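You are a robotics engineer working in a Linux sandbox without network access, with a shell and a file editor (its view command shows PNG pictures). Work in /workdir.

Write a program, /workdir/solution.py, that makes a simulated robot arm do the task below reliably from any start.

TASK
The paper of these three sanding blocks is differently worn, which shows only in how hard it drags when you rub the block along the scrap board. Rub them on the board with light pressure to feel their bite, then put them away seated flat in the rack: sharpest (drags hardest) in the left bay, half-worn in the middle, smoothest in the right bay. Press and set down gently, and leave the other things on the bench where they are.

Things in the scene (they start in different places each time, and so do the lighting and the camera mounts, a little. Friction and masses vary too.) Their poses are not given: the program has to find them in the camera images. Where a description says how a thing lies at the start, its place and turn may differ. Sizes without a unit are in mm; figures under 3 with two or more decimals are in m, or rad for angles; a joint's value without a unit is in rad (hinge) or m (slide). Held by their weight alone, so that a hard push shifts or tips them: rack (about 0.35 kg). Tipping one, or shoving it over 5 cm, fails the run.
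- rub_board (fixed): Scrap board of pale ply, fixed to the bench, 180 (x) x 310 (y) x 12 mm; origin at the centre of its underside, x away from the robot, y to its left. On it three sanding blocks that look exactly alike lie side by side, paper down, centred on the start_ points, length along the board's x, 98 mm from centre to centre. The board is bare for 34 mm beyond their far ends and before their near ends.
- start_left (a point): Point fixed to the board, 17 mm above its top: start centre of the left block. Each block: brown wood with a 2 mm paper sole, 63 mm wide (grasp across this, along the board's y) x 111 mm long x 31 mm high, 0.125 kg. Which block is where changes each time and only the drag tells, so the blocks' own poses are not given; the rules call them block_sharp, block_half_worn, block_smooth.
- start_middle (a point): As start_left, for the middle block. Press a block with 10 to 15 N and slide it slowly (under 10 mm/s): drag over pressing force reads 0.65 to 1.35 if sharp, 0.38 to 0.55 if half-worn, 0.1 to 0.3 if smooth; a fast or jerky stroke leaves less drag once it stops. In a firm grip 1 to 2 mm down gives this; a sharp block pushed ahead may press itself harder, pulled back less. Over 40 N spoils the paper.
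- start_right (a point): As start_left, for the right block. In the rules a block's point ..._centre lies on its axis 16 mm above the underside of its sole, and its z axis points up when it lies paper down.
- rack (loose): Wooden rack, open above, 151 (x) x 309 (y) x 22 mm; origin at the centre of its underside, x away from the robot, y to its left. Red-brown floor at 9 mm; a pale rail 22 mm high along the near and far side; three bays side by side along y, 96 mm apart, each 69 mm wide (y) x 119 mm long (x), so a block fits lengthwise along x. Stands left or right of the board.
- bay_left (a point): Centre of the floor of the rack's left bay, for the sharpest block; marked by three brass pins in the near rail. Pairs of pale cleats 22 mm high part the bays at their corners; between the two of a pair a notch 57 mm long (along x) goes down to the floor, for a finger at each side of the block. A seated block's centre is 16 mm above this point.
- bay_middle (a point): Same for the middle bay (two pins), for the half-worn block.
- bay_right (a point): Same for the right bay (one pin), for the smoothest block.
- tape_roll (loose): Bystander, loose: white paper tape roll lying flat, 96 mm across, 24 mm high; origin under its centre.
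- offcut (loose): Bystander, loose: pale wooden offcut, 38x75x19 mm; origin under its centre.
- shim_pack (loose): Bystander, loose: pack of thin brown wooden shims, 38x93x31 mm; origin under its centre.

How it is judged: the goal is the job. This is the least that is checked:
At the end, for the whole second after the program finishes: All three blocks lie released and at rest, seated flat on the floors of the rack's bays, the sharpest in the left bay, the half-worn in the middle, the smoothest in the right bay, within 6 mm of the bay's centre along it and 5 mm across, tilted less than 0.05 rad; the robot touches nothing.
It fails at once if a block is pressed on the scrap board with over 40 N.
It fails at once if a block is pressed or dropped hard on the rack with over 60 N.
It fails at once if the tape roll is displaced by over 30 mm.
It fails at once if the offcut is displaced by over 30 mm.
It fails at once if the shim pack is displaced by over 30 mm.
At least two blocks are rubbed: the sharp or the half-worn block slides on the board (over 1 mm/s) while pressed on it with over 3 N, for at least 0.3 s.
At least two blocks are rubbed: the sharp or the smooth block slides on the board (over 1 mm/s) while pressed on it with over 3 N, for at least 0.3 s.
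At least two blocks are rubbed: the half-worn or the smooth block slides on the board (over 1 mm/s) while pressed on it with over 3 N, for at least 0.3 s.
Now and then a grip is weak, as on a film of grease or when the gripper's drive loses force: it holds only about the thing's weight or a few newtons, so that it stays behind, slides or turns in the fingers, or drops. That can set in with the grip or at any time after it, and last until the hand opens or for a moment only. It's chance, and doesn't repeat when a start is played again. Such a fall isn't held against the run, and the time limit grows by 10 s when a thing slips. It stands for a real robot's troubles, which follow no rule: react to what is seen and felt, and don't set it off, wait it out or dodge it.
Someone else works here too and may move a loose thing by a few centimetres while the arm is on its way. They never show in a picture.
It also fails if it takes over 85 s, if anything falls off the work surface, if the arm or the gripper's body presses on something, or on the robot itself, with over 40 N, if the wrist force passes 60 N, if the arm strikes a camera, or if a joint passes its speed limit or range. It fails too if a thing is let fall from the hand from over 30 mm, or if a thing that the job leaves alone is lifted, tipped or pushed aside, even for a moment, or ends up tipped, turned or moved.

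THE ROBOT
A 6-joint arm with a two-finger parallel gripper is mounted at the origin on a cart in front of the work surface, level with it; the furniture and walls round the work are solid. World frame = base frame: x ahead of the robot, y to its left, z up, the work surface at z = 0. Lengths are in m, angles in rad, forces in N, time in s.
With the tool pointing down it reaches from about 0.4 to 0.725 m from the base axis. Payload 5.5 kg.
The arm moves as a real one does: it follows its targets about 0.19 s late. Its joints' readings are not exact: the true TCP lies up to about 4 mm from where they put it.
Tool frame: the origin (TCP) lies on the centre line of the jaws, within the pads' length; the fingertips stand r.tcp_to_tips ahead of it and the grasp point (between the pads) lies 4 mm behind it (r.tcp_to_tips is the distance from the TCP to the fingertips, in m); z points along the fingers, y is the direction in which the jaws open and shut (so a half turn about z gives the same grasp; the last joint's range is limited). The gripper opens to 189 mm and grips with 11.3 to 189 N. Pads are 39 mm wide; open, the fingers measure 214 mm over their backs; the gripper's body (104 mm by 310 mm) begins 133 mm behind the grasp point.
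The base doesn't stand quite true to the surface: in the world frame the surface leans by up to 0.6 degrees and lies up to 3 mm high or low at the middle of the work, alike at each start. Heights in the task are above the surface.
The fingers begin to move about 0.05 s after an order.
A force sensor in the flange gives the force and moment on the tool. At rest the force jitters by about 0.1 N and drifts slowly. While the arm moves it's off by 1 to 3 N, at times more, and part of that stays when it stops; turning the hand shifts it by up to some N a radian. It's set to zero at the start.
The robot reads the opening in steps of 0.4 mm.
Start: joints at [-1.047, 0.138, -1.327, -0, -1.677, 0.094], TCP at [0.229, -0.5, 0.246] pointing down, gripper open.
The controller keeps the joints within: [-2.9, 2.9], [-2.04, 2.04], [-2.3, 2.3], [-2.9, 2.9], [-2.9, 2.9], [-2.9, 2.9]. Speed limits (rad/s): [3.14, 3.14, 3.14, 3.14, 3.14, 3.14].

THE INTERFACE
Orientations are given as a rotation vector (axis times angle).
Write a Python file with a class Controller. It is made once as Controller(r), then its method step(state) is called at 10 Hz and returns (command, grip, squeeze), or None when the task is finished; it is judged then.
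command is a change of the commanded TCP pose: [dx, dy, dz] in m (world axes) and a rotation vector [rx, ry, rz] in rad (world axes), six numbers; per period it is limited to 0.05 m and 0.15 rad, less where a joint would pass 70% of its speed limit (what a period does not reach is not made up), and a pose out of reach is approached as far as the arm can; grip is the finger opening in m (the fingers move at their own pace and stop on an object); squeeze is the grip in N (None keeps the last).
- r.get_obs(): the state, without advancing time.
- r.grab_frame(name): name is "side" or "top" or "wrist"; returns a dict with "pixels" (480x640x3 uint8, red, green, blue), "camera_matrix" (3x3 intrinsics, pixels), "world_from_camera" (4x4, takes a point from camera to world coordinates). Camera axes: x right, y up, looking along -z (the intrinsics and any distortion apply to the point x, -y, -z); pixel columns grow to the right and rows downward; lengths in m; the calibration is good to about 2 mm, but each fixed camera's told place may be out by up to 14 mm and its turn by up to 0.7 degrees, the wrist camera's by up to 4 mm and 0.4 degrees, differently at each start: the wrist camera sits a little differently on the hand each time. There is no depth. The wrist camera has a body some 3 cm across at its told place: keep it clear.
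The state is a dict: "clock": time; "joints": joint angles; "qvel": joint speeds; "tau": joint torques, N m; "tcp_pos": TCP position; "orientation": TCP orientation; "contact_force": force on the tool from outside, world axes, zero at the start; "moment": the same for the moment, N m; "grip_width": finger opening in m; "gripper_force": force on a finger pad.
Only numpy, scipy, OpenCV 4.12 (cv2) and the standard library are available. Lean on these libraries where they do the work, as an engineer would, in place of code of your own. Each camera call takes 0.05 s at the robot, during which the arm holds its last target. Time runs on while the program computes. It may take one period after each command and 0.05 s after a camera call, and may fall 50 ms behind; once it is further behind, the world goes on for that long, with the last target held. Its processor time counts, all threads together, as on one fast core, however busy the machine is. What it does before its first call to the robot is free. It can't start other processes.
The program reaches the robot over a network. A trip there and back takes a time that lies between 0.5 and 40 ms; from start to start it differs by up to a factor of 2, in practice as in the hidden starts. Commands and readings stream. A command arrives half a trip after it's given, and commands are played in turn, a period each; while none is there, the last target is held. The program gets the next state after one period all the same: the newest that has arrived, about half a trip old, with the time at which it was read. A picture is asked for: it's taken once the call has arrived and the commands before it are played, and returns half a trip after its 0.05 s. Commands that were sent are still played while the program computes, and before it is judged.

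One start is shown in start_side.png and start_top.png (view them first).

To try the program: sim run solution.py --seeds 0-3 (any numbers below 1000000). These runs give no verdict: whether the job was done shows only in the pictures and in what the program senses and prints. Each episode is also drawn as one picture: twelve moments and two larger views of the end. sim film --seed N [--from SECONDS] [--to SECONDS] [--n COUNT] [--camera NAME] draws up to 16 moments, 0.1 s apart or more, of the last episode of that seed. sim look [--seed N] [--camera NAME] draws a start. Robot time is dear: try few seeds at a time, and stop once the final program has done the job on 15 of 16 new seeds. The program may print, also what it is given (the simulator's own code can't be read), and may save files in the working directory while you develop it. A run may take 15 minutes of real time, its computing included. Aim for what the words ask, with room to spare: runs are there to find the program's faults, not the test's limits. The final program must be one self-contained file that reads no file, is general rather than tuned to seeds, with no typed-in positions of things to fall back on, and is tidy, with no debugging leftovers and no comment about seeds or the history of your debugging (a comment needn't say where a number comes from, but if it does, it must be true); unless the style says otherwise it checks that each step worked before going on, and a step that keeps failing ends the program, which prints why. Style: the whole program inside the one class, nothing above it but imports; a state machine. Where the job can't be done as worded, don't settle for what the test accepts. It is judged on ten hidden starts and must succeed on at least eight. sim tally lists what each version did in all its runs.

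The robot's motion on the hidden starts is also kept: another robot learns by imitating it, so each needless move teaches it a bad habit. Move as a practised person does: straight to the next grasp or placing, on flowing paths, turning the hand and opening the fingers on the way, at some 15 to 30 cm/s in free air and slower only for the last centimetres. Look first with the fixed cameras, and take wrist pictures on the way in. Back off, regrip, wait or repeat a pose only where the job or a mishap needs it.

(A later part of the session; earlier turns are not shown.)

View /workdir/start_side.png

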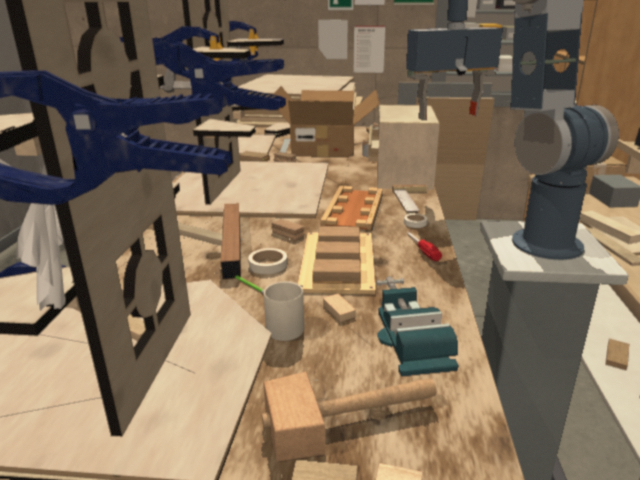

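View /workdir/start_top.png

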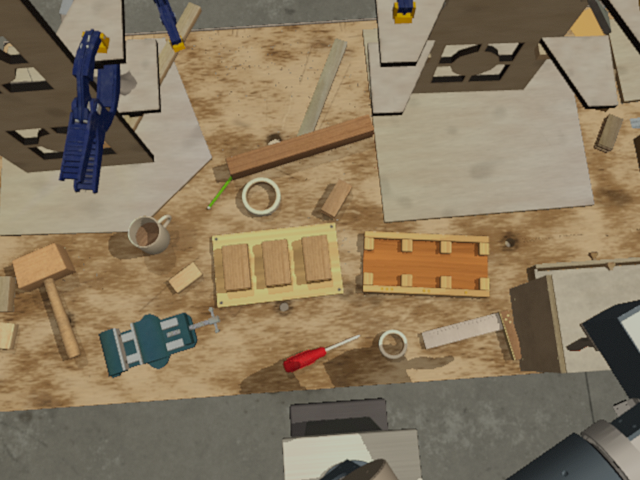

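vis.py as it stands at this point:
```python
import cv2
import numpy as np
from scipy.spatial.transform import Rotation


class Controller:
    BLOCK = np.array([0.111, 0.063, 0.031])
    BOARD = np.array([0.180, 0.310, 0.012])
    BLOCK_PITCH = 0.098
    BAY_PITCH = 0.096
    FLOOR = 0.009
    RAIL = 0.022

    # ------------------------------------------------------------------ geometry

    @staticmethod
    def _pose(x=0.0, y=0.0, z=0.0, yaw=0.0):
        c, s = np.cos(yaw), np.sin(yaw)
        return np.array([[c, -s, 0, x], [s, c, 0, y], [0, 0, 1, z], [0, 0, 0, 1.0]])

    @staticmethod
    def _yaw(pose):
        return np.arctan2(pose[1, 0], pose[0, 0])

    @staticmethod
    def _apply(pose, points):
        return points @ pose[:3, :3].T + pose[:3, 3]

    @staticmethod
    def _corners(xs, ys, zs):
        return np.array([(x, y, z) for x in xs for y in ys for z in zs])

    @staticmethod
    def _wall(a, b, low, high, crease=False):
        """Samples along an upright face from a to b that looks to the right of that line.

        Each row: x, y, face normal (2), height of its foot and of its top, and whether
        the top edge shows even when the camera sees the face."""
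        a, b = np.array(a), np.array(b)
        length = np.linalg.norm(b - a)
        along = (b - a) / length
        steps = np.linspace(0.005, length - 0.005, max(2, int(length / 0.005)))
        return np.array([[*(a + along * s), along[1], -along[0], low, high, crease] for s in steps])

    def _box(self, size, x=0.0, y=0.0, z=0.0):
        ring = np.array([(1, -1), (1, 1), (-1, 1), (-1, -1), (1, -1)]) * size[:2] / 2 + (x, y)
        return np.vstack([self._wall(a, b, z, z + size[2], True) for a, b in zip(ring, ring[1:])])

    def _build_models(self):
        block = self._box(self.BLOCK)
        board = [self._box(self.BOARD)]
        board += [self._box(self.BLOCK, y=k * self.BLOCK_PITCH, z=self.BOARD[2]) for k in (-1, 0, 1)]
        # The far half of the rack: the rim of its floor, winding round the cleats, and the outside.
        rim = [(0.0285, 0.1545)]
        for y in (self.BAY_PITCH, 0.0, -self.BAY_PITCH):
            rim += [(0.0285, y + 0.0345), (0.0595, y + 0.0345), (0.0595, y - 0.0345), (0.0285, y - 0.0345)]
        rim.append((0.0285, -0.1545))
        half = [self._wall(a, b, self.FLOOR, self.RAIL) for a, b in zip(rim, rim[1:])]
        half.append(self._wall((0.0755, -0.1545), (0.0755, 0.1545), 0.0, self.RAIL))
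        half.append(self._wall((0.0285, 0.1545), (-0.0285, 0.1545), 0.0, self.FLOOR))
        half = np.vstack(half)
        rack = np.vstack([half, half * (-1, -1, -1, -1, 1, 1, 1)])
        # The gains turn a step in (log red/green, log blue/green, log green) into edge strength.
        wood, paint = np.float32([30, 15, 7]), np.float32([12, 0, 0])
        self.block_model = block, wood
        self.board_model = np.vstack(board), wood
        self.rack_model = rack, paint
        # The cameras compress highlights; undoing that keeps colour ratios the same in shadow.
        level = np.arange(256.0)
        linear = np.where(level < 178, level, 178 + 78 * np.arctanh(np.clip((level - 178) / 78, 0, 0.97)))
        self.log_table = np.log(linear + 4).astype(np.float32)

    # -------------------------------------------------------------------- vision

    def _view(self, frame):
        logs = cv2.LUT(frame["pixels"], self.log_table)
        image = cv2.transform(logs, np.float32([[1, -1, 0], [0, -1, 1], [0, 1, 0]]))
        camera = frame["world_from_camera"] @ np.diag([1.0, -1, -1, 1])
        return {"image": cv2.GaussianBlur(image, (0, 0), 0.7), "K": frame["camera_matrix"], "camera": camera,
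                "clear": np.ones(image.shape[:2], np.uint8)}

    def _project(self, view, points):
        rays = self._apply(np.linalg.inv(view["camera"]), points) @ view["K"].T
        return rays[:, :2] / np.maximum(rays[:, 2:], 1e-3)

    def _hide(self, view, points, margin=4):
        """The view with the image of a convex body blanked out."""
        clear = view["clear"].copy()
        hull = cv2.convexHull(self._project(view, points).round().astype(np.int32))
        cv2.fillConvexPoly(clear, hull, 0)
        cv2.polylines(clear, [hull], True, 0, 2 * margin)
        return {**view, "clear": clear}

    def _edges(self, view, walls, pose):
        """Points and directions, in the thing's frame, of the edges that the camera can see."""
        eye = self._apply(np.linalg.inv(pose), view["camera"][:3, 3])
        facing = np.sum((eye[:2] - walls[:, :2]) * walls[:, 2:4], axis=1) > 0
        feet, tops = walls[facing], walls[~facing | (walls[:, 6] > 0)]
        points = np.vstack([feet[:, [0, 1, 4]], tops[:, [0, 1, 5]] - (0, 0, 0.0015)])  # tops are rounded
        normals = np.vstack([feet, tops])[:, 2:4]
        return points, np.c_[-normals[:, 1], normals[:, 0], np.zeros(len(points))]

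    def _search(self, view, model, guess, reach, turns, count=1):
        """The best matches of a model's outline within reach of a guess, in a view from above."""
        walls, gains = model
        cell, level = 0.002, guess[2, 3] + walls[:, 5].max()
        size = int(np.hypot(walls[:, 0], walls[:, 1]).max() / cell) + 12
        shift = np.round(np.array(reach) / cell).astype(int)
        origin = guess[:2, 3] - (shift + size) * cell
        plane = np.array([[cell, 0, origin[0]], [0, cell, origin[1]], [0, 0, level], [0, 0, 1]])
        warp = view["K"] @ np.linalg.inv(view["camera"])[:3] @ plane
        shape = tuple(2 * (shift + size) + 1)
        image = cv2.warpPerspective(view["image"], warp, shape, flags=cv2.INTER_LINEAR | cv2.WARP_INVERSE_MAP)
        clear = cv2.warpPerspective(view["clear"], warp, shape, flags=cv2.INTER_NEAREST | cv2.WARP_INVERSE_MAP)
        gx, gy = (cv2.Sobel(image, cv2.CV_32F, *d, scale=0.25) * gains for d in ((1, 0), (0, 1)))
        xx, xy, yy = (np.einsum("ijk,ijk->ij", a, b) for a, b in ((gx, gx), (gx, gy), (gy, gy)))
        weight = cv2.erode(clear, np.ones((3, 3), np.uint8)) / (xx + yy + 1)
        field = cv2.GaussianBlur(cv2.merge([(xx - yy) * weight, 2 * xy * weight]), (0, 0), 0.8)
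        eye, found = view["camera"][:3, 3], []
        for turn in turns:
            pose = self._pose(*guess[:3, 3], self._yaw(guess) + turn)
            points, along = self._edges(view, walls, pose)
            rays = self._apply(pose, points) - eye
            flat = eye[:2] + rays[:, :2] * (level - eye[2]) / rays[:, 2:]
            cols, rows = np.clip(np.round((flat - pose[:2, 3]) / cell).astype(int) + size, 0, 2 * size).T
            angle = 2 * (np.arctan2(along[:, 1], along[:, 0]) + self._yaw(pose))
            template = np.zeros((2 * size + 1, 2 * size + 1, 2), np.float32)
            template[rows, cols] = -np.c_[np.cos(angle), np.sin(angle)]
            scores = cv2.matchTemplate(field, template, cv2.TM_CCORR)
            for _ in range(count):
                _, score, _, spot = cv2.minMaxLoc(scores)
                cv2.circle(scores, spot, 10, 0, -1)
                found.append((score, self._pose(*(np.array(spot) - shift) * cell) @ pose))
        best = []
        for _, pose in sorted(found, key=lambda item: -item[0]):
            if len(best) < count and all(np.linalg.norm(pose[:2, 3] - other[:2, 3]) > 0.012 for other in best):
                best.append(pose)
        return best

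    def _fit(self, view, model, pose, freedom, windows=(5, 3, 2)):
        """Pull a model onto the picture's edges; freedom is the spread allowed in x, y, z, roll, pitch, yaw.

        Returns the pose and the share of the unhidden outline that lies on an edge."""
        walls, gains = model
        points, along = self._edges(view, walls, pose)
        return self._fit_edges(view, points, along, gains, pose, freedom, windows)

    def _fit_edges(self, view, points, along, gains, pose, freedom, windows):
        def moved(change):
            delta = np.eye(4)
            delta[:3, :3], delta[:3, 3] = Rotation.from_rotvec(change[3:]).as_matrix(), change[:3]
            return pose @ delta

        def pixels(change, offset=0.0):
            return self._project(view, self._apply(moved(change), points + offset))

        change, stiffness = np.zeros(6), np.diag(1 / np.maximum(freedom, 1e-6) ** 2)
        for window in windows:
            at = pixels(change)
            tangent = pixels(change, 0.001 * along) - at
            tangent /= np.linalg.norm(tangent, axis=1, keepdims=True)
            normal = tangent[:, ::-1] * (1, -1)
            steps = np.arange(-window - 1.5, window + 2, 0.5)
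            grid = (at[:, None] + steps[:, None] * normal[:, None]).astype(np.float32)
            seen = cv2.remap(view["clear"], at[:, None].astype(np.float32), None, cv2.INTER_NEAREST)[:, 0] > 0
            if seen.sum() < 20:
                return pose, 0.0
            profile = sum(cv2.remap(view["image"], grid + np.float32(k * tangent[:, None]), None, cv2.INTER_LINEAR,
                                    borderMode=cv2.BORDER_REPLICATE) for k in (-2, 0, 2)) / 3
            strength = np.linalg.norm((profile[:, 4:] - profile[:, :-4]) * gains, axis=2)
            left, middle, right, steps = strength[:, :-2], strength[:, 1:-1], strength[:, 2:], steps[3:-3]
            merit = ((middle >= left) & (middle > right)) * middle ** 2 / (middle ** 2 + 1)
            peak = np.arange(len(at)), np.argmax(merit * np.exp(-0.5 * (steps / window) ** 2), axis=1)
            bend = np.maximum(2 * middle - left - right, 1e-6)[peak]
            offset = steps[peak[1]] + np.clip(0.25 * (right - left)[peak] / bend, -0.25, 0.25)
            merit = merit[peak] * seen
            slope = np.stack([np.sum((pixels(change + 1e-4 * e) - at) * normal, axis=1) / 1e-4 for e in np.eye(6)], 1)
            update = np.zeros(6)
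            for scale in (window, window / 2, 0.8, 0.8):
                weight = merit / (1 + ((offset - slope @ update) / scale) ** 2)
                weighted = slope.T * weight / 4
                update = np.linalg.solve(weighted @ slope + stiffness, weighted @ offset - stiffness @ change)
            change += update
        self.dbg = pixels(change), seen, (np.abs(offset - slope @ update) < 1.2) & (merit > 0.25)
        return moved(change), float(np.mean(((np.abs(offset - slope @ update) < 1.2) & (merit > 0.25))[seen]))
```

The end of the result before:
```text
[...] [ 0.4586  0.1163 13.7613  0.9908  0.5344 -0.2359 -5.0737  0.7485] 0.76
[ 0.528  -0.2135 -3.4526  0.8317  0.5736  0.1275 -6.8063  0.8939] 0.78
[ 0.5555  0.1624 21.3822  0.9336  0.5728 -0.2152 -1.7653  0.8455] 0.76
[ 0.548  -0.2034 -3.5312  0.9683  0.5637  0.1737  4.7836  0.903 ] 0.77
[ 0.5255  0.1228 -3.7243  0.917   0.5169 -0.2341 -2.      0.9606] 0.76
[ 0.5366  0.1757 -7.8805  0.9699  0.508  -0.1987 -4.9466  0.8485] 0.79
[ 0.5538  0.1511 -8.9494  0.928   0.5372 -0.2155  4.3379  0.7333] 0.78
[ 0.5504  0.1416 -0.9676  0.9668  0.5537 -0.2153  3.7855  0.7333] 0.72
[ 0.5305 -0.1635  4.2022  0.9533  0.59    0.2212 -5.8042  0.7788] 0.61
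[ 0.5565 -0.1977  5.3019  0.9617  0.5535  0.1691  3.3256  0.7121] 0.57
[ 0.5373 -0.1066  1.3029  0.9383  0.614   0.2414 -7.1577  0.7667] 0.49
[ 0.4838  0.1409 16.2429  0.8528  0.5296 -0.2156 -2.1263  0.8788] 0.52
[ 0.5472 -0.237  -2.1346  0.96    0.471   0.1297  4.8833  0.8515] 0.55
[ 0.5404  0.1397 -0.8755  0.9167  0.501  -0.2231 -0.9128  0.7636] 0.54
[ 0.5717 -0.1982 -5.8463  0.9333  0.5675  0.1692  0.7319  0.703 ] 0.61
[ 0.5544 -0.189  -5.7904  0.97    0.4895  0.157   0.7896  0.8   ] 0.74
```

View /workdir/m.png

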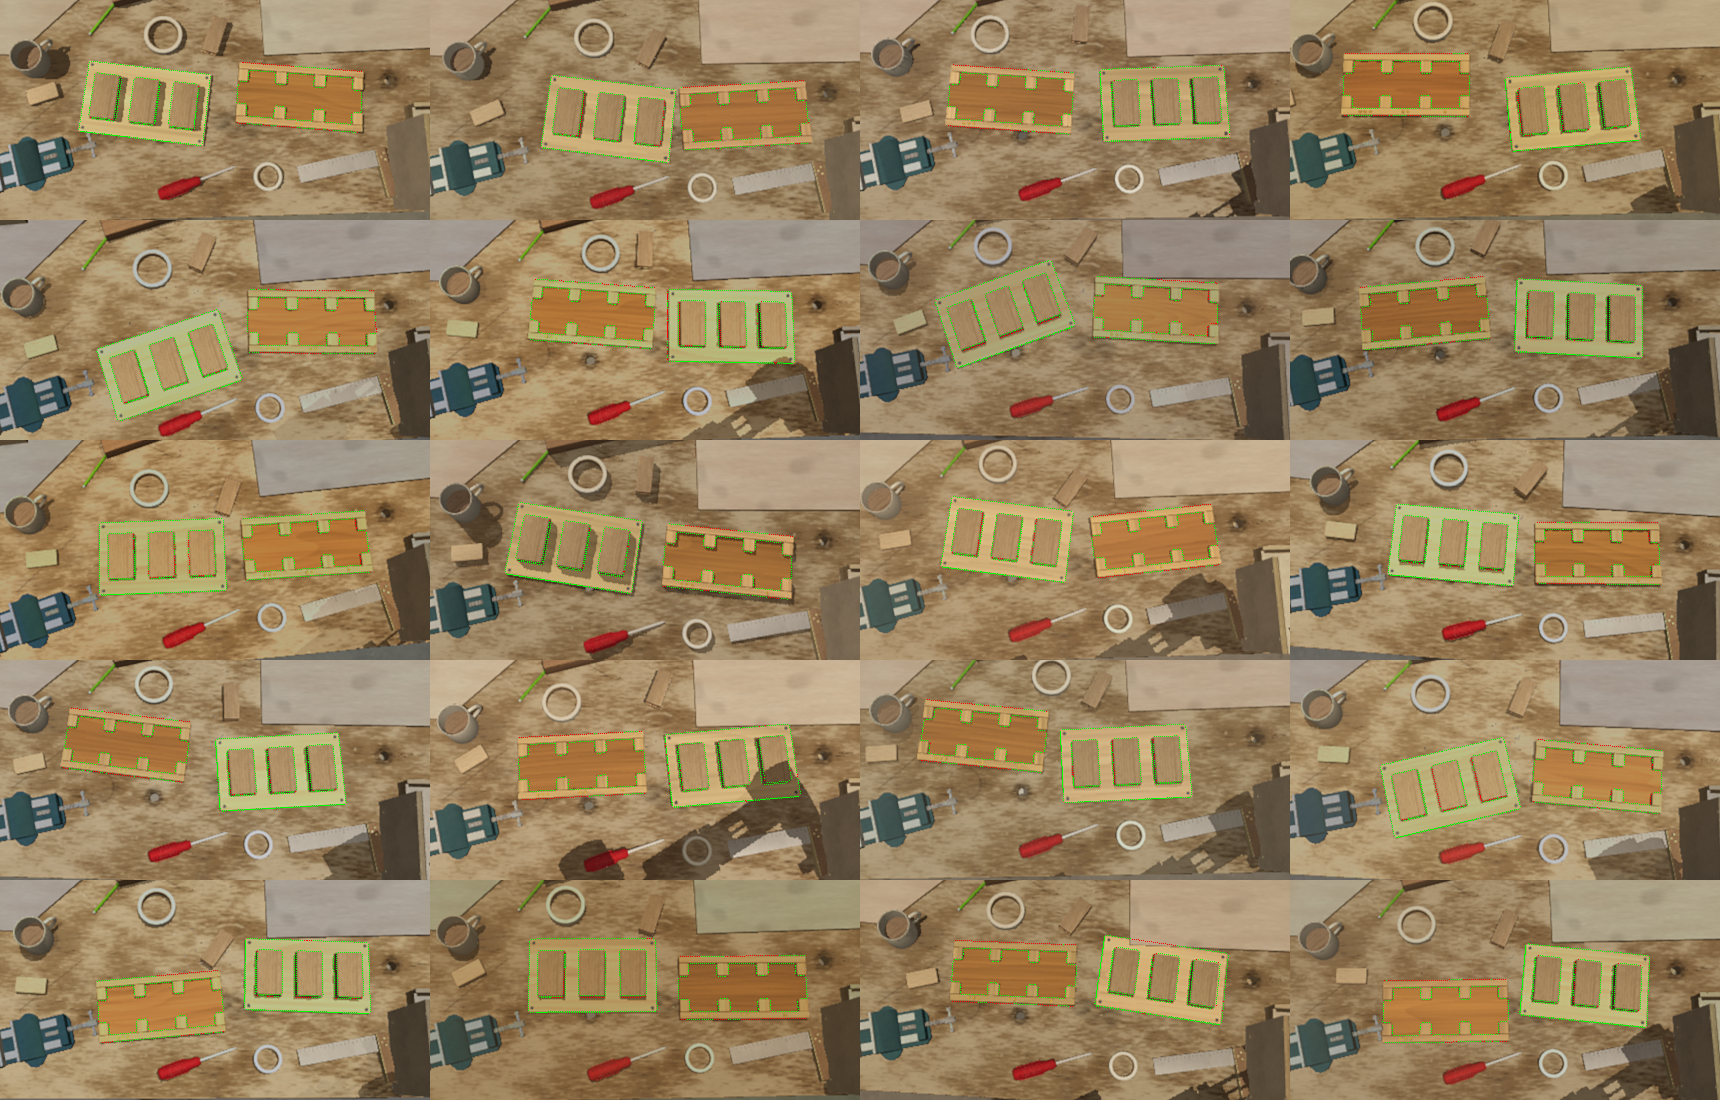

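```bash
cd /workdir; cat > t.py <<'E'
import pickle,glob,numpy as np,cv2,time
np.set_printoptions(precision=4,suppress=True,linewidth=200)
cv2.setNumThreads(1)
from vis import *
C=Controller();C._build_models()
def draw(im,k=1):
    for p,s,g in zip(*C.dbg):
        if s: cv2.circle(im,tuple((p*k+(k-1)/2).round().astype(int)),1 if k>1 else 0,(0,255,0) if g else (255,0,0),-1)
def hand(st):
    T=np.eye(4);T[:3,:3]=Rotation.from_rotvec(st['orientation']).as_matrix();T[:3,3]=st['tcp_pos'];return T
def pads(v,st):
    P=[];A=[]
    for y in(-st['grip_width']/2,st['grip_width']/2):
        for s in np.linspace(.1,.9,15):
            P+=[(.0195*(2*s-1),y,.008),(-.0195,y,.008-.039*s)];A+=[(1,0,0),(0,0,1)]
    H=hand(st)
    p,q=C._fit_edges(v,np.array(P),np.array(A,float),np.float32([3,0,0]),H,(.005,.005,.005,0,0,0),(12,6,3,2))
    return (np.linalg.inv(H)@p)[:3,3],q
D=[pickle.load(open(f,'rb')) for f in sorted(glob.glob('d/s*'))]
I=[];X=[]
for o,F in D:
    v=C._view(F['wrist']);d,q=pads(v,o);print(d,q);X.append(d)
    im=cv2.resize(F['wrist']['pixels'][...,::-1],None,fx=4,fy=4,interpolation=cv2.INTER_CUBIC);draw(im,4)
    I.append(np.hstack([im[960:1420,460:740],im[960:1420,1600:1840]]))
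print(np.mean(X,0),np.std(X,0))
cv2.imwrite('m.png',np.vstack([np.hstack(I[i:i+3]) for i in range(0,6,3)]))
for f in sorted(glob.glob('d/p*')):
    F=pickle.load(open(f,'rb'))[0]
    v=C._view(F[0][2]);ps=[]
    for m in(C.board_model,C.rack_model):
        ps.append(C._search(v,m,C._pose(.56),(.17,.36),np.radians(np.arange(-32,33,4)))[0])
    print('top',[(p[:2,3],C._yaw(p).round(3)) for p in ps])
    for e in F[2:]:
        v=C._view(e[2]);v['clear'][380:]=0
        H=v['camera']@np.linalg.inv(np.linalg.inv(hand(F[3][1]))@C._view(F[3][2])['camera'])
        d=pads(v,e[1])[0] if e[0]=='wrist' else None
        w=e[1]['grip_width']/2
        for s in(-1,1): v=C._hide(v,C._apply(H,np.vstack([C._corners((-.02,.02),(s*w,s*(w+.013)),(.008,-.04)),C._corners((-.02,.02),(s*w,s*(w+.035)),(-.11,))])))
        out=[]
        for m,g in zip((C.board_model,C.rack_model),ps):
            t=time.process_time()
            p=C._search(v,m,g,(.045,.045),np.radians(np.arange(-6,7,3)))[0]
            p,q=C._fit(v,m,p,(.01,.01,.005,.005,.005,.05))
            out+=[*p[:3,3],C._yaw(p),q,time.process_time()-t]
        print(e[0],H[:3,3].round(2),np.array(out),d)
E
OMP_NUM_THREADS=1 python3 t.py
```

View /workdir/m.png

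```text
[-0.001   0.001  -0.0017] 1.0
[-0.0007  0.0009 -0.0039] 1.0
[ 0.0017  0.     -0.0043] 1.0
[-0.0001 -0.0025 -0.0033] 1.0
[0.0021 0.0004 0.0004] 1.0
[ 0.0046  0.0011 -0.0007] 1.0
[ 0.0014  0.0013 -0.0055] 1.0
[ 0.0011 -0.0005 -0.0036] 1.0
[ 0.0009 -0.0009 -0.0031] 1.0
[-0.0015  0.002  -0.0008] 1.0
[-0.0008 -0.0025 -0.0007] 1.0
[ 0.002   0.0021 -0.0031] 1.0
[ 0.0031 -0.0006 -0.0051] 1.0
[ 0.0001  0.0008 -0.0032] 1.0
[ 0.0019  0.0027 -0.0037] 1.0
[ 0.0017 -0.0037 -0.0051] 1.0
[-0.0005 -0.0003 -0.0043] 1.0
[ 0.0043 -0.0003 -0.0046] 1.0
[-0.0004  0.0006 -0.0051] 1.0
[ 0.0014 -0.0021 -0.0021] 1.0
[ 0.0011 -0.     -0.0032] [0.0017 0.0016 0.0017]
top [(array([0.524, 0.1  ]), np.float64(-0.14)), (array([ 0.528, -0.228]), np.float64(0.07))]
wrist [ 0.53 -0.17  0.22] [ 0.515   0.1019  0.0047 -0.1039  0.8649  0.0554  0.5244 -0.2274  0.001   0.0632  0.9704  0.0466] [-0.0005  0.0011 -0.0034]
wrist [ 0.55 -0.17  0.1 ] [ 0.5152  0.1006  0.0047 -0.1083  0.8025  0.0593  0.5239 -0.2286  0.0005  0.0637  0.9686  0.0482] [-0.0005  0.0011 -0.0029]
move [ 0.55 -0.03  0.12] [ 0.5159  0.1012  0.0054 -0.1057  0.875   0.0521  0.5243 -0.2281 -0.0015  0.0633  0.9596  0.0437] None
wrist [0.55 0.17 0.14] [ 0.5158  0.1024  0.0016 -0.1038  0.8979  0.0534  0.5252 -0.2274 -0.0021  0.0636  0.9735  0.0395] [-0.0004  0.001  -0.0037]
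wrist [0.55 0.17 0.08] [ 0.5159  0.1019  0.0021 -0.1052  0.7056  0.046   0.5248 -0.2283 -0.0016  0.0612  0.9565  0.0439] [-0.0004  0.0012 -0.0028]
top [(array([ 0.5  , -0.152]), np.float64(0.07)), (array([0.566, 0.246]), np.float64(0.0))]
wrist [ 0.53 -0.17  0.22] [ 0.5107 -0.17    0.0005  0.0751  0.9694  0.0499  0.5736  0.2354  0.0032 -0.013   0.8896  0.0474] [ 0.0002 -0.0024 -0.0025]
wrist [ 0.55 -0.17  0.1 ] [ 0.5104 -0.1708  0.0006  0.0744  0.9206  0.0536  0.5709  0.2358  0.0022  0.0056  0.9792  0.049 ] [-0.0001 -0.0024 -0.0022]
move [ 0.55 -0.03  0.12] [ 0.5109 -0.1704 -0.0002  0.0757  0.869   0.0557  0.5745  0.2346  0.0042 -0.0136  0.8624  0.0481] None
wrist [0.55 0.17 0.14] [ 0.5113 -0.1705 -0.0018  0.0756  0.8251  0.0578  0.5751  0.2356  0.0047 -0.0148  0.899   0.0457] [-0.0002 -0.0024 -0.0024]
wrist [0.55 0.17 0.08] [ 0.511  -0.1711 -0.0019  0.0732  0.7671  0.0586  0.5752  0.2353  0.0045 -0.0151  0.9041  0.0478] [-0.0001 -0.0021 -0.0023]
top [(array([ 0.536, -0.224]), np.float64(0.0)), (array([0.55 , 0.154]), np.float64(-0.07))]
wrist [ 0.53 -0.17  0.22] [ 0.5363 -0.2132  0.0008  0.0224  0.8825  0.0461  0.549   0.1671  0.0048 -0.0744  0.7763  0.0397] [ 0.0017  0.0002 -0.004 ]
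wrist [ 0.55 -0.17  0.1 ] [ 0.5363 -0.2137  0.0015  0.0217  0.8851  0.0455  0.5486  0.1666  0.0043 -0.0729  0.819   0.0388] [ 0.0018  0.0003 -0.0033]
move [ 0.55 -0.03  0.12] [ 0.536  -0.2137 -0.0006  0.0258  0.7947  0.0423  0.5369  0.1878  0.0061 -0.0753  0.9196  0.0386] None
wrist [0.55 0.17 0.14] [ 0.5356 -0.2143 -0.0026  0.0252  0.9195  0.0424  0.537   0.1893  0.0048 -0.0755  0.8889  0.0372] [ 0.002   0.0002 -0.0034]
wrist [0.55 0.17 0.08] [ 0.5364 -0.2136 -0.0002  0.0199  0.8894  0.0474  0.5371  0.1889  0.005  -0.076   0.9184  0.0398] [ 0.0019  0.0003 -0.0031]
top [(array([0.554, 0.176]), np.float64(-0.14)), (array([ 0.554, -0.208]), np.float64(-0.14))]
wrist [ 0.53 -0.17  0.22] [ 0.5386  0.1741 -0.0007 -0.142   0.9144  0.0304  0.5426 -0.2108  0.0001 -0.105   0.8984  0.0267] [-0.0005  0.0012 -0.0016]
wrist [ 0.55 -0.17  0.1 ] [ 0.5387  0.1736 -0.     -0.1408  0.9109  0.0301  0.5589 -0.2197 -0.0001 -0.1054  0.8985  0.026 ] [-0.0005  0.0012 -0.0015]
move [ 0.55 -0.03  0.12] [ 0.5398  0.1754  0.0026 -0.1441  0.8872  0.0302  0.5586 -0.218  -0.0004 -0.1052  0.8699  0.0423] None
wrist [0.55 0.17 0.14] [ 0.5388  0.1744  0.0017 -0.1399  0.8729  0.064   0.5582 -0.2183 -0.0002 -0.1061  0.8681  0.0577] [-0.0004  0.0012 -0.0017]
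wrist [0.55 0.17 0.08] [ 0.5389  0.1743  0.002  -0.1386  0.8788  0.0345  0.5574 -0.2188 -0.0005 -0.1103  0.8721  0.0279] [-0.0001  0.0012 -0.0019]
top [(array([0.46 , 0.116]), np.float64(0.209)), (array([ 0.534, -0.234]), np.float64(-0.07))]
wrist [ 0.53 -0.17  0.22] [ 0.4702  0.1128 -0.0004  0.2584  0.9527  0.0374  0.5528 -0.2408 -0.0026 -0.068   0.8719  0.0301] [0.0024 0.0005 0.0007]
wrist [ 0.55 -0.17  0.1 ] [ 0.4697  0.1128 -0.0016  0.2604  0.9128  0.0383  0.5526 -0.2413 -0.003  -0.0684  0.8638  0.0334] [0.0022 0.0005 0.0008]
move [ 0.55 -0.03  0.12] [ 0.4698  0.114  -0.0016  0.2625  0.8918  0.0363  0.5536 -0.2411 -0.0049 -0.069   0.913   0.0291] None
wrist [0.55 0.17 0.14] [ 0.471   0.1143 -0.0018  0.2638  0.7704  0.0361  0.554  -0.2404 -0.0051 -0.0727  0.8308  0.033 ] [0.0024 0.0004 0.0005]
wrist [0.55 0.17 0.08] [ 0.4711  0.1144 -0.0007  0.2624  0.7403  0.0336  0.554  -0.2403 -0.0043 -0.0712  0.7313  0.0291] [0.0022 0.0005 0.0004]
```

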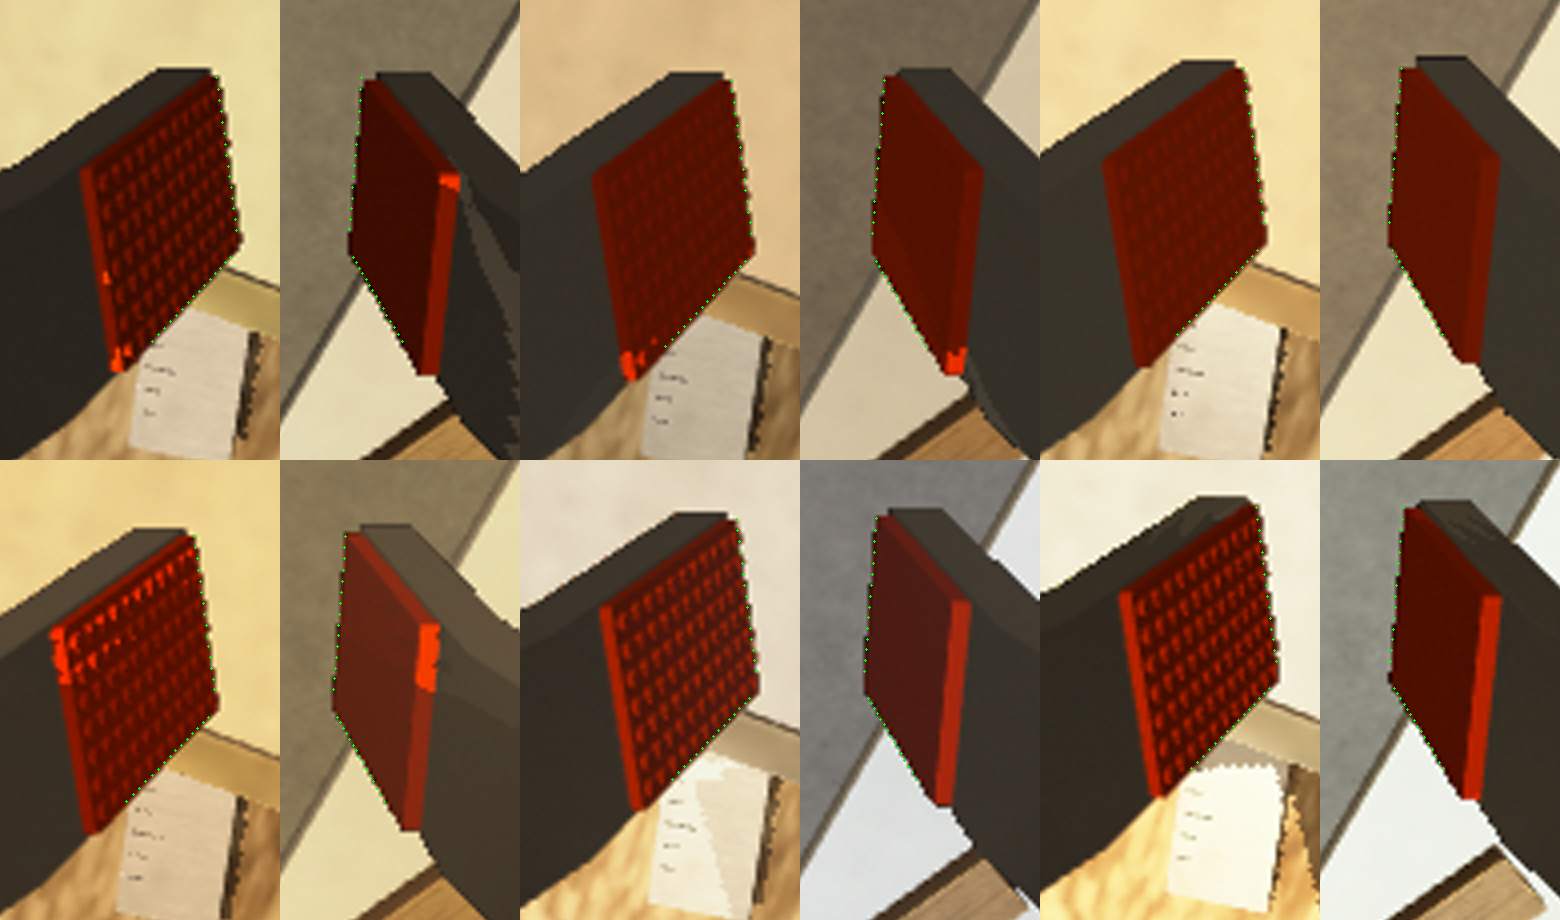

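```bash
cd /workdir; cat > head.py <<'E'
import cv2
import numpy as np
from scipy.spatial.transform import Rotation


class Controller:
    """Rubs three sanding blocks on the scrap board and racks them by how hard they drag.

    A state machine: survey, then for each block reach, lower, grip, press, rub, carry, seat,
    release and leave. A block that gets away is looked for (recover) and fetched again.
    Poses are 4x4 matrices with z up; a block's origin is the centre of its sole.
    """

    PERIOD = 0.1

    # The things, in m.
    BLOCK = np.array([0.111, 0.063, 0.031])
    BOARD = np.array([0.180, 0.310, 0.012])
    BLOCK_PITCH = 0.098
    BAY_PITCH = 0.096
    FLOOR = 0.009
    RAIL = 0.022
    GRADES = ("sharp", "half-worn", "smooth")  # in the order of the bays, from the left
    DRAG_BANDS = np.array([(0.65, 1.35), (0.38, 0.55), (0.1, 0.3)])

    # Handling, in m, s and N.
    OPENING = 0.085  # puts each finger in the middle of the gap between two blocks
    TIP_HEIGHT = 0.009  # of the fingertips above the sole of a held block
    SQUEEZE = 60.0
    SPEED = 0.28
    ACCELERATION = 0.7
    PRESS = 12.0
    RUB_SPEED = 0.008
    STROKE = 0.010
    TOUCH = 4.0
    TRIES = 4

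    def __init__(self, r):
        cv2.setNumThreads(1)
        self._build_models()
        self.r = r
        self.grasp_height = self.TIP_HEIGHT + r.tcp_to_tips
        self.obs = r.get_obs()
        self.hand = self._hand_pose(self.obs)
        self.target = np.r_[self.hand[:3, 3], self._yaw(self.hand)]  # commanded x, y, z, yaw
        self.velocity = np.zeros(4)
        self.opening = self.OPENING
        self.forces = []
        self.block = None  # the block being dealt with
        self.held = None  # its pose in the hand, while it is gripped
        self._enter(self._survey)

    def step(self, state):
        self.obs, self.hand = state, self._hand_pose(state)
        self.forces = self.forces[-3:] + [np.array(state["contact_force"])]
        while self.state is not None:
            velocity = self.state()  # None: the state has handed over to another
            if velocity is not None:
                self.ticks += 1
                self.velocity = np.array(velocity, float)
                move = self.velocity * self.PERIOD
                self.target += move
                return [*move[:3], 0.0, 0.0, move[3]], self.opening, self.SQUEEZE
        return None

    def _enter(self, state):
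        self.state, self.ticks = state, 0

    def _stop(self, reason):
        print(reason)
        self.state = None

    def _retry(self, trouble):
        """Counts a mishap with the present block; ends the program if it keeps coming back."""
        count = self.block["mishaps"][trouble] = self.block["mishaps"].get(trouble, 0) + 1
        if count >= self.TRIES:
            self._stop(f"Giving up: {trouble}, {count} times.")
            return False
        print(f"{self.obs['clock']:.1f} s: {trouble}; trying again.")
        return True

    # -------------------------------------------------------------------- states

    def _survey(self):
        """Finds board and rack in the top camera and checks the wrist camera against the pads."""
        if not self._calibrate_wrist():
            return self._retake("the finger pads are not seen in the wrist camera")
        view, poses = self._view(self.r.grab_frame("top")), []
        for name, model in (("board", self.board_model), ("rack", self.rack_model)):
            turns = np.radians(np.arange(-35, 36, 5))
            pose = self._search(view, model, self._pose(x=0.56), (0.17, 0.38), turns, cell=0.0035)[0]
            pose, quality = self._fit(view, model, pose, (0.01, 0.01, 0, 0, 0, 0.05), (4, 3, 2))
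            if quality < 0.5:
                return self._retake(f"the {name} is not seen in the top camera")
            poses.append(pose)
        self.board, self.rack = poses
        self.board_seen = False
        # Nearest to the rack first, so that no block is carried over one still on the board.
        side = np.sign(self.rack[1, 3] - self.board[1, 3])
        self.blocks = [{"start": self._pose(y=k * side * self.BLOCK_PITCH, z=self.BOARD[2]), "drag": [],
                        "bay": None, "seated": False, "mishaps": {}} for k in (1, 0, -1)]
        self._lay_out_blocks()
        self.block = self.blocks[0]
        self.start = self.target.copy()
        self._set_out(self._reach, clear=0.0)

    def _retake(self, trouble):
        return np.zeros(4) if self.ticks + 1 < self.TRIES else self._stop(f"Giving up: {trouble}.")

    def _set_out(self, state, clear):
        """Begins a trip; the hand moves sideways once it is above the height clear."""
        self.clear, self.looks, self.misses = clear, [0.13, 0.02], 0
        self._enter(state)

    def _reach(self):
        """Brings the open hand over the block, refining its pose from wrist pictures on the way."""
        goal = self._grasp_goal()
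        distance = np.linalg.norm(goal[:2] - self.target[:2])
        if self.looks and distance < self.looks[0] and self.target[2] >= self.clear:
            if self._sight_block(self._wrist_view()) or len(self.looks) > 1:
                self.looks.pop(0)
            elif self._retry("the block is not where it was"):
                return self._begin_recovery(self.block["pose"])
            else:
                return None
            goal = self._grasp_goal()
        elif not self.looks and distance < 0.004:
            self.bias = np.mean(self.forces, axis=0)
            return self._enter(self._lower)
        hover = goal[2] + 0.042
        height = hover + min(0.45 * distance, 0.02 if self.board_seen else 0.2)
        if not self.board_seen:  # tall things stand round the start: stay high until away from it
            away = np.linalg.norm(self.target[:2] - self.start[:2])
            height = max(height, self.start[2] + 0.035 - 1.2 * max(away - 0.16, 0.0))
            if self.ticks < 2:
                goal[[0, 1, 3]] = self.start[[0, 1, 3]]
        return self._glide(goal, height)

    def _lower(self):
        """Lowers the fingers on both sides of the block."""
        goal = self._grasp_goal()
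        if self._force()[2] > 12:
            return self._let_go("a finger landed on something")
        if self.hand[2, 3] - goal[2] < 0.003:
            self.opening = 0.0
            return self._enter(self._grip)
        return self._glide(goal, goal[2], climb=0.08)

    def _grip(self):
        """Closes the fingers, and checks that they stopped at a block's width."""
        if self.ticks == 2:
            self.bias = np.mean(self.forces[-2:], axis=0)
        width = self.obs["grip_width"]
        gripped = abs(width - self.BLOCK[1]) < 0.004
        if self.ticks >= 4 and gripped and (self.obs["gripper_force"] > 0.7 * self.SQUEEZE or self.ticks >= 8):
            self.grip_level = self.hand[2, 3]
            self.held = np.linalg.inv(self.hand) @ self.block["pose"]
            self.held = self._pose(x=self.held[0, 3], z=self.held[2, 3])
            if self.block["bay"] is not None:
                return self._lift()
            return self._enter(self._press)
        if width < self.BLOCK[1] - 0.006 or self.ticks > 12:
            return self._let_go("the fingers did not close on the block")
        return np.zeros(4)

    def _press(self):
        """Builds up a light pressure on the board."""
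        if self._fingers_slid():
            return self._let_go("the fingers slid down the block")
        if self._force()[2] > 0.7 * self.PRESS:
            self.readings = {-1: [], 1: []}
            return self._enter(self._rub)
        return [0, 0, self._hold_pressure(), 0]

    def _rub(self):
        """One slow stroke back and one ahead; the sensor's offset along the stroke cancels out."""
        if self._fingers_slid():
            return self._let_go("the fingers slid down the block")
        steps = round(self.STROKE / (self.RUB_SPEED * self.PERIOD))
        force, axis = self._force(), self.hand[:3, 0]
        stroke, phase = divmod(self.ticks - 3, steps)  # the arm follows about three periods late
        if stroke >= 0 and phase >= steps // 2 and force[2] > 0.6 * self.PRESS:
            way = 2 * stroke - 1
            self.readings[way].append(-way * (force @ axis) / force[2])
        if self.ticks >= 2 * steps + 1:
            return self._grade()
        way = -1 if self.ticks < steps else 1
        return [*(way * self.RUB_SPEED * axis[:2]), self._hold_pressure(), 0]

    def _grade(self):
        """Chooses the bay from the drag; a doubtful reading is taken again."""
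        if min(map(len, self.readings.values())) < 3:
            return self._let_go("the pressure did not hold during the stroke")
        self.block["drag"].append(np.mean([np.median(values) for values in self.readings.values()]))
        drag = np.median(self.block["drag"])
        outside = np.maximum(self.DRAG_BANDS[:, 0] - drag, drag - self.DRAG_BANDS[:, 1])
        bay = int(np.argmin(outside))
        taken = any(other["bay"] == bay for other in self.blocks)
        if taken or (np.sort(outside)[1] < 0.07 and len(self.block["drag"]) < 2):
            return self._enter(self._press) if self._retry("the drag fits no free bay clearly") else None
        print(f"{self.obs['clock']:.1f} s: drag {drag:.2f}, {self.GRADES[bay]}.")
        self.block["bay"] = bay
        return self._lift()

    def _lift(self):
        self._set_out(self._carry, clear=self.target[2] + 0.012)
        self.looks = [1.0, 0.12, 0.01]

    def _carry(self):
        """Takes the block over its bay, watching both the rack and the block in the fingers."""
        if self._hand_empty():
            return self._lose_block()
        goal = self._seat_goal()
        distance = np.linalg.norm(goal[:2] - self.target[:2])
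        if self.looks and distance < self.looks[0] and self.hand[2, 3] > self.grip_level + 0.008:
            view = self._wrist_view()
            self._sight_held(view)
            if self._sight_rack(view) or len(self.looks) > 1:
                self.looks.pop(0)
            elif not self._retry("the rack is not seen"):
                return None
            goal = self._seat_goal()
        elif not self.looks and distance < 0.001:
            self.bias = np.mean(self.forces, axis=0)
            return self._enter(self._seat)
        # Low over the rails, unless a racked block is still to be passed.
        height = goal[2] + self.RAIL - self.FLOOR + 0.012 + min(0.3 * distance, 0.008)
        if any(self._in_the_way(other, goal) for other in self.blocks if other is not self.block):
            height = goal[2] + self.BLOCK[2] + 0.018
        self.clear = min(self.clear, height - 0.002)
        return self._glide(goal, height)

    def _seat(self):
        """Lowers the block into its bay until it touches."""
        if self._hand_empty():
            return self._lose_block()
        goal = self._seat_goal()
        gap = self.hand[2, 3] - goal[2]
        if self.target[2] - goal[2] > 0.014:
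            self.bias = np.mean(self.forces, axis=0)
        if self._force()[2] > self.TOUCH or gap < -0.006:
            self.touch_gap = gap
            self.block["pose"] = self.hand @ self.held
            return self._enter(self._release)
        left = self.target[2] - goal[2]
        climb = np.interp(left, (0.002, 0.008, 0.015, 0.03), (0.008, 0.02, 0.02, 0.07))
        return self._glide(goal, goal[2] - 0.02, climb)

    def _release(self):
        """Takes the pressure off and opens the fingers."""
        if self.ticks == 0:
            return [0, 0, (self.hand[2, 3] - self.target[2]) / self.PERIOD, 0]
        self.opening, self.held = self.OPENING - 0.004, None
        if self.obs["grip_width"] > self.BLOCK[1] + 0.003:
            self.clear = self.target[2] + 0.03
            return self._enter(self._leave)
        return np.zeros(4) if self.ticks < 15 else self._stop("Giving up: the fingers do not open.")

    def _leave(self):
        """Rises out of the rack, checks in a picture that the block is seated, and goes on."""
        if self.target[2] < self.clear:
            return self._glide(self.target, self.clear + 0.025)
        self.opening = self.OPENING
        self.block["seated"] = self._sight_seated(self._wrist_view())
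        if not self.block["seated"]:
            return self._begin_recovery(self.block["pose"]) if self._retry("the block is not seated") else None
        waiting = [block for block in self.blocks if not block["seated"]]
        if not waiting:
            return self._enter(self._finish)
        self.block = waiting[0]
        return self._set_out(self._reach, self.clear)

    def _finish(self):
        if self.ticks > 3 and not self.velocity.any():
            return self._stop("All three blocks are in their bays.")
        return self._glide(self.target, self.clear + 0.025)

    # ------------------------------------------------------------------- mishaps

    def _let_go(self, trouble):
        """Opens the hand where it is, to take the block afresh."""
        if self.held is not None:
            self.block["pose"] = self._pose(*(self.hand @ self.held)[:2, 3], self.block["pose"][2, 3],
                                            self._yaw(self.hand))
        self.opening, self.held = self.OPENING, None
        if self._retry(trouble):
            self._set_out(self._reach, clear=self.block["pose"][2, 3] + self.grasp_height + 0.03)
            self.looks = [0.02]

    def _lose_block(self):
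        pose, self.held = self.hand @ self.held, None
        self.opening = self.OPENING
        if self._retry("the block fell from the fingers"):
            self._begin_recovery(pose)

    def _begin_recovery(self, near):
        self.near = self._pose(*near[:2, 3], self.FLOOR, self._yaw(near))
        self.clear = 0.08
        self._enter(self._recover)

    def _recover(self):
        """Rises to see where the block has got to."""
        goal = np.r_[self.near[:2, 3], 0.14, self._yaw(self.near)]
        if np.linalg.norm(goal[:3] - self.hand[:3, 3]) > 0.01:
            return self._glide(goal, goal[2])
        return self._stop("lost")

    # -------------------------------------------------------------------- motion

    def _glide(self, goal, height, climb=0.2):
        """A velocity that heads for the goal's x, y and yaw and for a height, with limited acceleration."""
        def pace(distance, top, acceleration):
            step = acceleration * self.PERIOD
            return min(top, np.sqrt(step ** 2 / 4 + 2 * acceleration * distance) - step / 2, distance / self.PERIOD)

        gap, rise, turn = goal[:2] - self.target[:2], height - self.target[2], goal[3] - self.target[3]
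        distance = np.linalg.norm(gap)
        wanted = np.zeros(4)
        if self.target[2] >= self.clear or self.state in (self._lower, self._seat):
            wanted[:2] = gap / max(distance, 1e-9) * pace(distance, self.SPEED, 0.7 * self.ACCELERATION)
            wanted[3] = np.sign(turn) * pace(abs(turn), 0.9, 2.0)
        wanted[2] = np.sign(rise) * pace(abs(rise), climb, 0.7 * self.ACCELERATION)
        change, limit = wanted - self.velocity, self.ACCELERATION * self.PERIOD
        change[:2] *= min(1.0, limit / max(np.linalg.norm(change[:2]), 1e-9))
        change[2:] = np.clip(change[2:], (-limit, -0.3), (limit, 0.3))
        velocity = self.velocity + change
        return velocity * (np.abs(velocity) > 1e-6)

    def _grasp_goal(self):
        pose = self.block["pose"]
        centre = self._apply(pose, np.array([0, 0, self.grasp_height]))
        return np.r_[centre, self._yaw(pose)]

    def _bay_pose(self, bay):
        return self.rack @ self._pose(y=(1 - bay) * self.BAY_PITCH, z=self.FLOOR)

    def _seat_goal(self):
        """Where the hand is when the held block's lowest edge meets the floor of its bay."""
        bay = self._bay_pose(self.block["bay"])
        lowest = self._apply(self.held, self._block_corners())[:, 2].min()
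        return np.r_[self._apply(bay, np.array([-self.held[0, 3], 0, -lowest])), self._yaw(bay)]

    def _in_the_way(self, other, goal):
        """Whether the rest of the trip to the goal takes the held block over another."""
        path = np.linspace(np.r_[self.target[:2], 0], np.r_[goal[:2], 0], 30)
        local = np.abs(self._apply(np.linalg.inv(self._block_pose(other)), path))
        return bool(np.any(np.all(local[:, :2] < self.BLOCK[:2] + 0.016, axis=1)))

    def _force(self):
        return self.forces[-1] - self.bias

    def _hold_pressure(self):
        return np.clip(0.0003 * (self._force()[2] - self.PRESS), -0.004, 0.01)

    def _fingers_slid(self):
        return self.grip_level - self.target[2] > 0.006 or self._hand_empty()

    def _hand_empty(self):
        return self.obs["grip_width"] < self.BLOCK[1] - 0.006

    # ------------------------------------------------------------ wrist pictures

    def _calibrate_wrist(self):
        """Finds how the wrist camera really sits by fitting the outline of the red finger pads."""
        view = self._view(self.r.grab_frame("wrist"))
        points, along = [], []
        for y in np.array([-0.5, 0.5]) * self.obs["grip_width"]:
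            for s in np.linspace(0.1, 0.9, 15):  # the edge at the tip, and the upright one nearest the robot
                points += [(0.0185 * (2 * s - 1), y, -0.005), (-0.0185, y, 0.039 * s - 0.005)]
                along += [(1.0, 0, 0), (0, 0, 1.0)]
        seen, quality = self._fit_edges(view, np.array(points), np.array(along), np.float32([3, 0, 0]), self.hand,
                                        (0.005, 0.005, 0.005, 0, 0, 0), (12, 6, 3, 2))
        self.told_mount = np.linalg.inv(self.hand) @ view["camera"]
        self.mount = np.linalg.inv(seen) @ view["camera"]
        return quality > 0.7

    def _wrist_view(self):
        """A wrist picture with the gripper blanked out, and the hand's pose when it was taken."""
        view = self._view(self.r.grab_frame("wrist"))
        hand = view["hand"] = view["camera"] @ np.linalg.inv(self.told_mount)
        view["camera"] = hand @ self.mount
        view["clear"][378:] = 0
        half = self.obs["grip_width"] / 2
        for side in (-1, 1):
            pad = self._corners((-0.02, 0.02), side * (half + np.array([0, 0.012])), (-0.008, 0.045))
            root = self._corners((-0.02, 0.02), side * (half + np.array([0, 0.036])), (0.11,))
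            slide = self._corners((-0.02, 0.025), side * (half + np.array([0.005, 0.1])), (0.11, 0.13))
            view = self._hide(view, self._apply(hand, np.vstack([pad, root])), 3)
            view = self._hide(view, self._apply(hand, slide), 3)
        return view

    def _lay_out_blocks(self):
        for block in self.blocks:
            block["pose"] = self.board @ block["start"]

    def _block_pose(self, block):
        return self._bay_pose(block["bay"]) if block["seated"] else block["pose"]

    def _block_corners(self):
        return self._corners(*(self.BLOCK[:2, None] * (-0.5, 0.5)), (0.0, self.BLOCK[2]))

    def _track(self, view, model, pose, freedom):
        """Finds a thing again, even if it has been shifted by a few centimetres."""
        match = self._search(view, model, pose, (0.05, 0.05), np.radians(np.arange(-12, 13, 4)))[0]
        return self._fit(view, model, match, freedom)

    def _sight_block(self, view):
        if not self.board_seen:
            pose, quality = self._track(view, self.board_model, self.board, (0.01, 0.01, 0.005, 0.003, 0.003, 0.05))
            if quality < 0.5:
                return False
            self.board, self.board_seen = pose, True
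            self._lay_out_blocks()
        pose, quality = self._track(view, self.block_model, self.block["pose"], (0.01, 0.01, 0.0005, 0, 0, 0.05))
        self.note("block", view, pose, quality)
        if quality > 0.55:
            self.block["pose"] = pose
        return quality > 0.55

    def _sight_held(self, view):
        pose, quality = self._fit(view, self.block_model, view["hand"] @ self.held, (0.003, 0.003, 0.003, 0, 0.03, 0.01))
        self.note("held", view, np.linalg.inv(view["hand"]) @ pose, quality, self.held)

    def _sight_rack(self, view):
        if self.held is not None:
            view = self._hide(view, self._apply(view["hand"] @ self.held, self._block_corners()), 3)
        for block in self.blocks:
            if block["seated"]:
                view = self._hide(view, self._apply(self._block_pose(block), self._block_corners()), 2)
        pose, quality = self._track(view, self.rack_model, self.rack, (0.01, 0.01, 0.004, 0.003, 0.003, 0.05))
        self.note("rack", view, pose, quality)
        if quality > 0.55 and self.dbg[1].sum() > 80:
            self.rack = pose
            return True
        return False

    def _sight_seated(self, view):
        bay = self._bay_pose(self.block["bay"])
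        pose, quality = self._fit(view, self.block_model, bay, (0.004, 0.004, 0.002, 0.02, 0.02, 0.03))
        self.note("seated", view, np.linalg.inv(bay) @ pose, quality)
        print("touch", self.touch_gap)
        return True

    # ------------------------------------------------------------------ geometry

    @staticmethod
    def _hand_pose(obs):
        """The TCP's pose, turned over so that z is up like that of the things."""
        pose = np.eye(4)
        pose[:3, :3] = Rotation.from_rotvec(obs["orientation"]).as_matrix() * (1, -1, -1)
        pose[:3, 3] = obs["tcp_pos"]
        return pose

E
python3 - <<'E'
v=open('vis.py').read()
v=v[v.index('    @staticmethod\n    def _pose'):]
v=v.replace('turns, count=1):','turns, count=1, cell=0.002):').replace('cell, level = 0.002, guess[2, 3] + walls[:, 5].max()','level = guess[2, 3] + walls[:, 5].max()')
open('solution.py','w').write(open('head.py').read()+v)
E
cat > wrap.py <<'E'

import pickle, time, os
_Base = Controller
class _R:
    def __init__(s, r, o): s.r=r; s.o=o; s.tcp_to_tips=r.tcp_to_tips
    def get_obs(s): return s.r.get_obs()
    def grab_frame(s, n):
        f=s.r.grab_frame(n); s.o.frames.append((len(s.o.log),n,f)); return f
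class Controller(_Base):
    def __init__(s, r):
        s.frames=[]; s.log=[]; s.notes=[]
        _Base.__init__(s, _R(r, s))
    def _fit_edges(s,*a):
        out=_Base._fit_edges(s,*a); return out
    def note(s, what, view, pose, q, ref=None):
        s.notes.append((len(s.frames)-1,s.obs['clock'],what,pose.copy(),q,getattr(s,'dbg',None),ref,view['hand'],view['clear']))
    def step(s, st):
        t=time.process_time()
        try: c=_Base.step(s, st)
        except Exception:
            import traceback; print(traceback.format_exc()); c=None
        s.log.append((st, s.state.__name__ if s.state else None, s.target.copy(), getattr(s,'bias',np.zeros(3)), time.process_time()-t))
        if c is None or st['clock']>83:
            n=f'{s.frames[1][2]["pixels"].astype(int)[::16,::16].sum()%100000}'
            print('log',n)
            pickle.dump(dict(frames=s.frames,log=s.log,notes=s.notes),open(f'/workdir/d/r{n}.pkl','wb'))
            return None
        return c
E
cat > show.py <<'E'
import pickle,sys,numpy as np,cv2
from scipy.spatial.transform import Rotation as R
np.set_printoptions(precision=1,suppress=True,linewidth=200,floatmode='fixed')
D=pickle.load(open(f'd/r{sys.argv[1]}.pkl','rb'))
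mode=sys.argv[2]
a,b=(float(sys.argv[3]),float(sys.argv[4])) if len(sys.argv)>3 else (0,99)
if 'l' in mode:
  for st,s,t,bias,c in D['log']:
    if a<=st['clock']<=b: print(f"{st['clock']:.2f} {str(s):8s}",t[:3]*1e3,(st['tcp_pos']-t[:3])*1e3,st['contact_force']-bias,f"{st['grip_width']*1e3:.1f} {st['gripper_force']:.0f}",f'cpu {c:.3f}' if c>.02 else '')
if 'n' in mode:
  ims={}
  for i,t,w,p,q,dbg,ref,h,clear in D['notes']:
    if not a<=t<=b: continue
    print(i,f'{t:.1f} {w:6s}',p[:3,3]*1e3,R.from_matrix(p[:3,:3]).as_rotvec()*1e3,f'q {q:.2f} n {dbg[1].sum()}','' if ref is None else ref[:3,3]*1e3,'hand',h[:3,3]*1e3)
    im=ims.setdefault(i,D['frames'][i][2]['pixels'][...,::-1].copy())
    cv2.putText(im,f'{i} {t:.1f}',(5,120),0,.7,(255,255,255),2)
    for p,s,g in zip(*dbg):
        if s: cv2.circle(im,tuple(p.round().astype(int)),1,(0,255,0) if g else (255,0,0),-1)
  I=[v[100:400] for v in ims.values()][:18]
  while len(I)%3: I.append(I[0]*0)
  cv2.imwrite('m.png',np.vstack([np.hstack(I[i:i+3]) for i in range(0,len(I),3)]))
E
cat solution.py wrap.py > dev.py; sim run dev.py --seeds 0-1
```

```text
seed 0: stopped at 15.12 s: the force at the wrist passed 60 N (15.12 s, 0.13 s of it while the program computed)
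  peaks (forces smoothed over 0.04 s; joint_speed as a share of its limit): {'wrist_N': 60.03, 'joint_speed': 0.25}
  printed:
    7.2 s: drag 0.71, sharp.
    touch 0.005298992492677724
seed 1: ran (56.94 s, 0.12 s of it while the program computed)
  peaks (forces smoothed over 0.04 s; joint_speed as a share of its limit): {'wrist_N': 55.44, 'joint_speed': 0.2}
  printed:
    6.9 s: drag 0.81, sharp.
    touch 0.0005768739170584417
    17.9 s: the drag fits no free bay clearly; trying again.
    22.2 s: drag 0.59, half-worn.
    touch -0.00119166066396802
    33.3 s: the drag fits no free bay clearly; trying again.
    36.1 s: the pressure did not hold during the stroke; trying again.
    40.6 s: the drag fits no free bay clearly; trying again.
    43.4 s: the pressure did not hold during the stroke; trying again.
    48.1 s: the drag fits no free bay clearly; trying again.
    50.9 s: the pressure did not hold during the stroke; trying again.
    Giving up: the drag fits no free bay clearly, 4 times.
    log 18195
seed 0 drawn, picture: /workdir/pics/film_28_0.png
seed 1 drawn, picture: /workdir/pics/film_28_1.png
2 run
```

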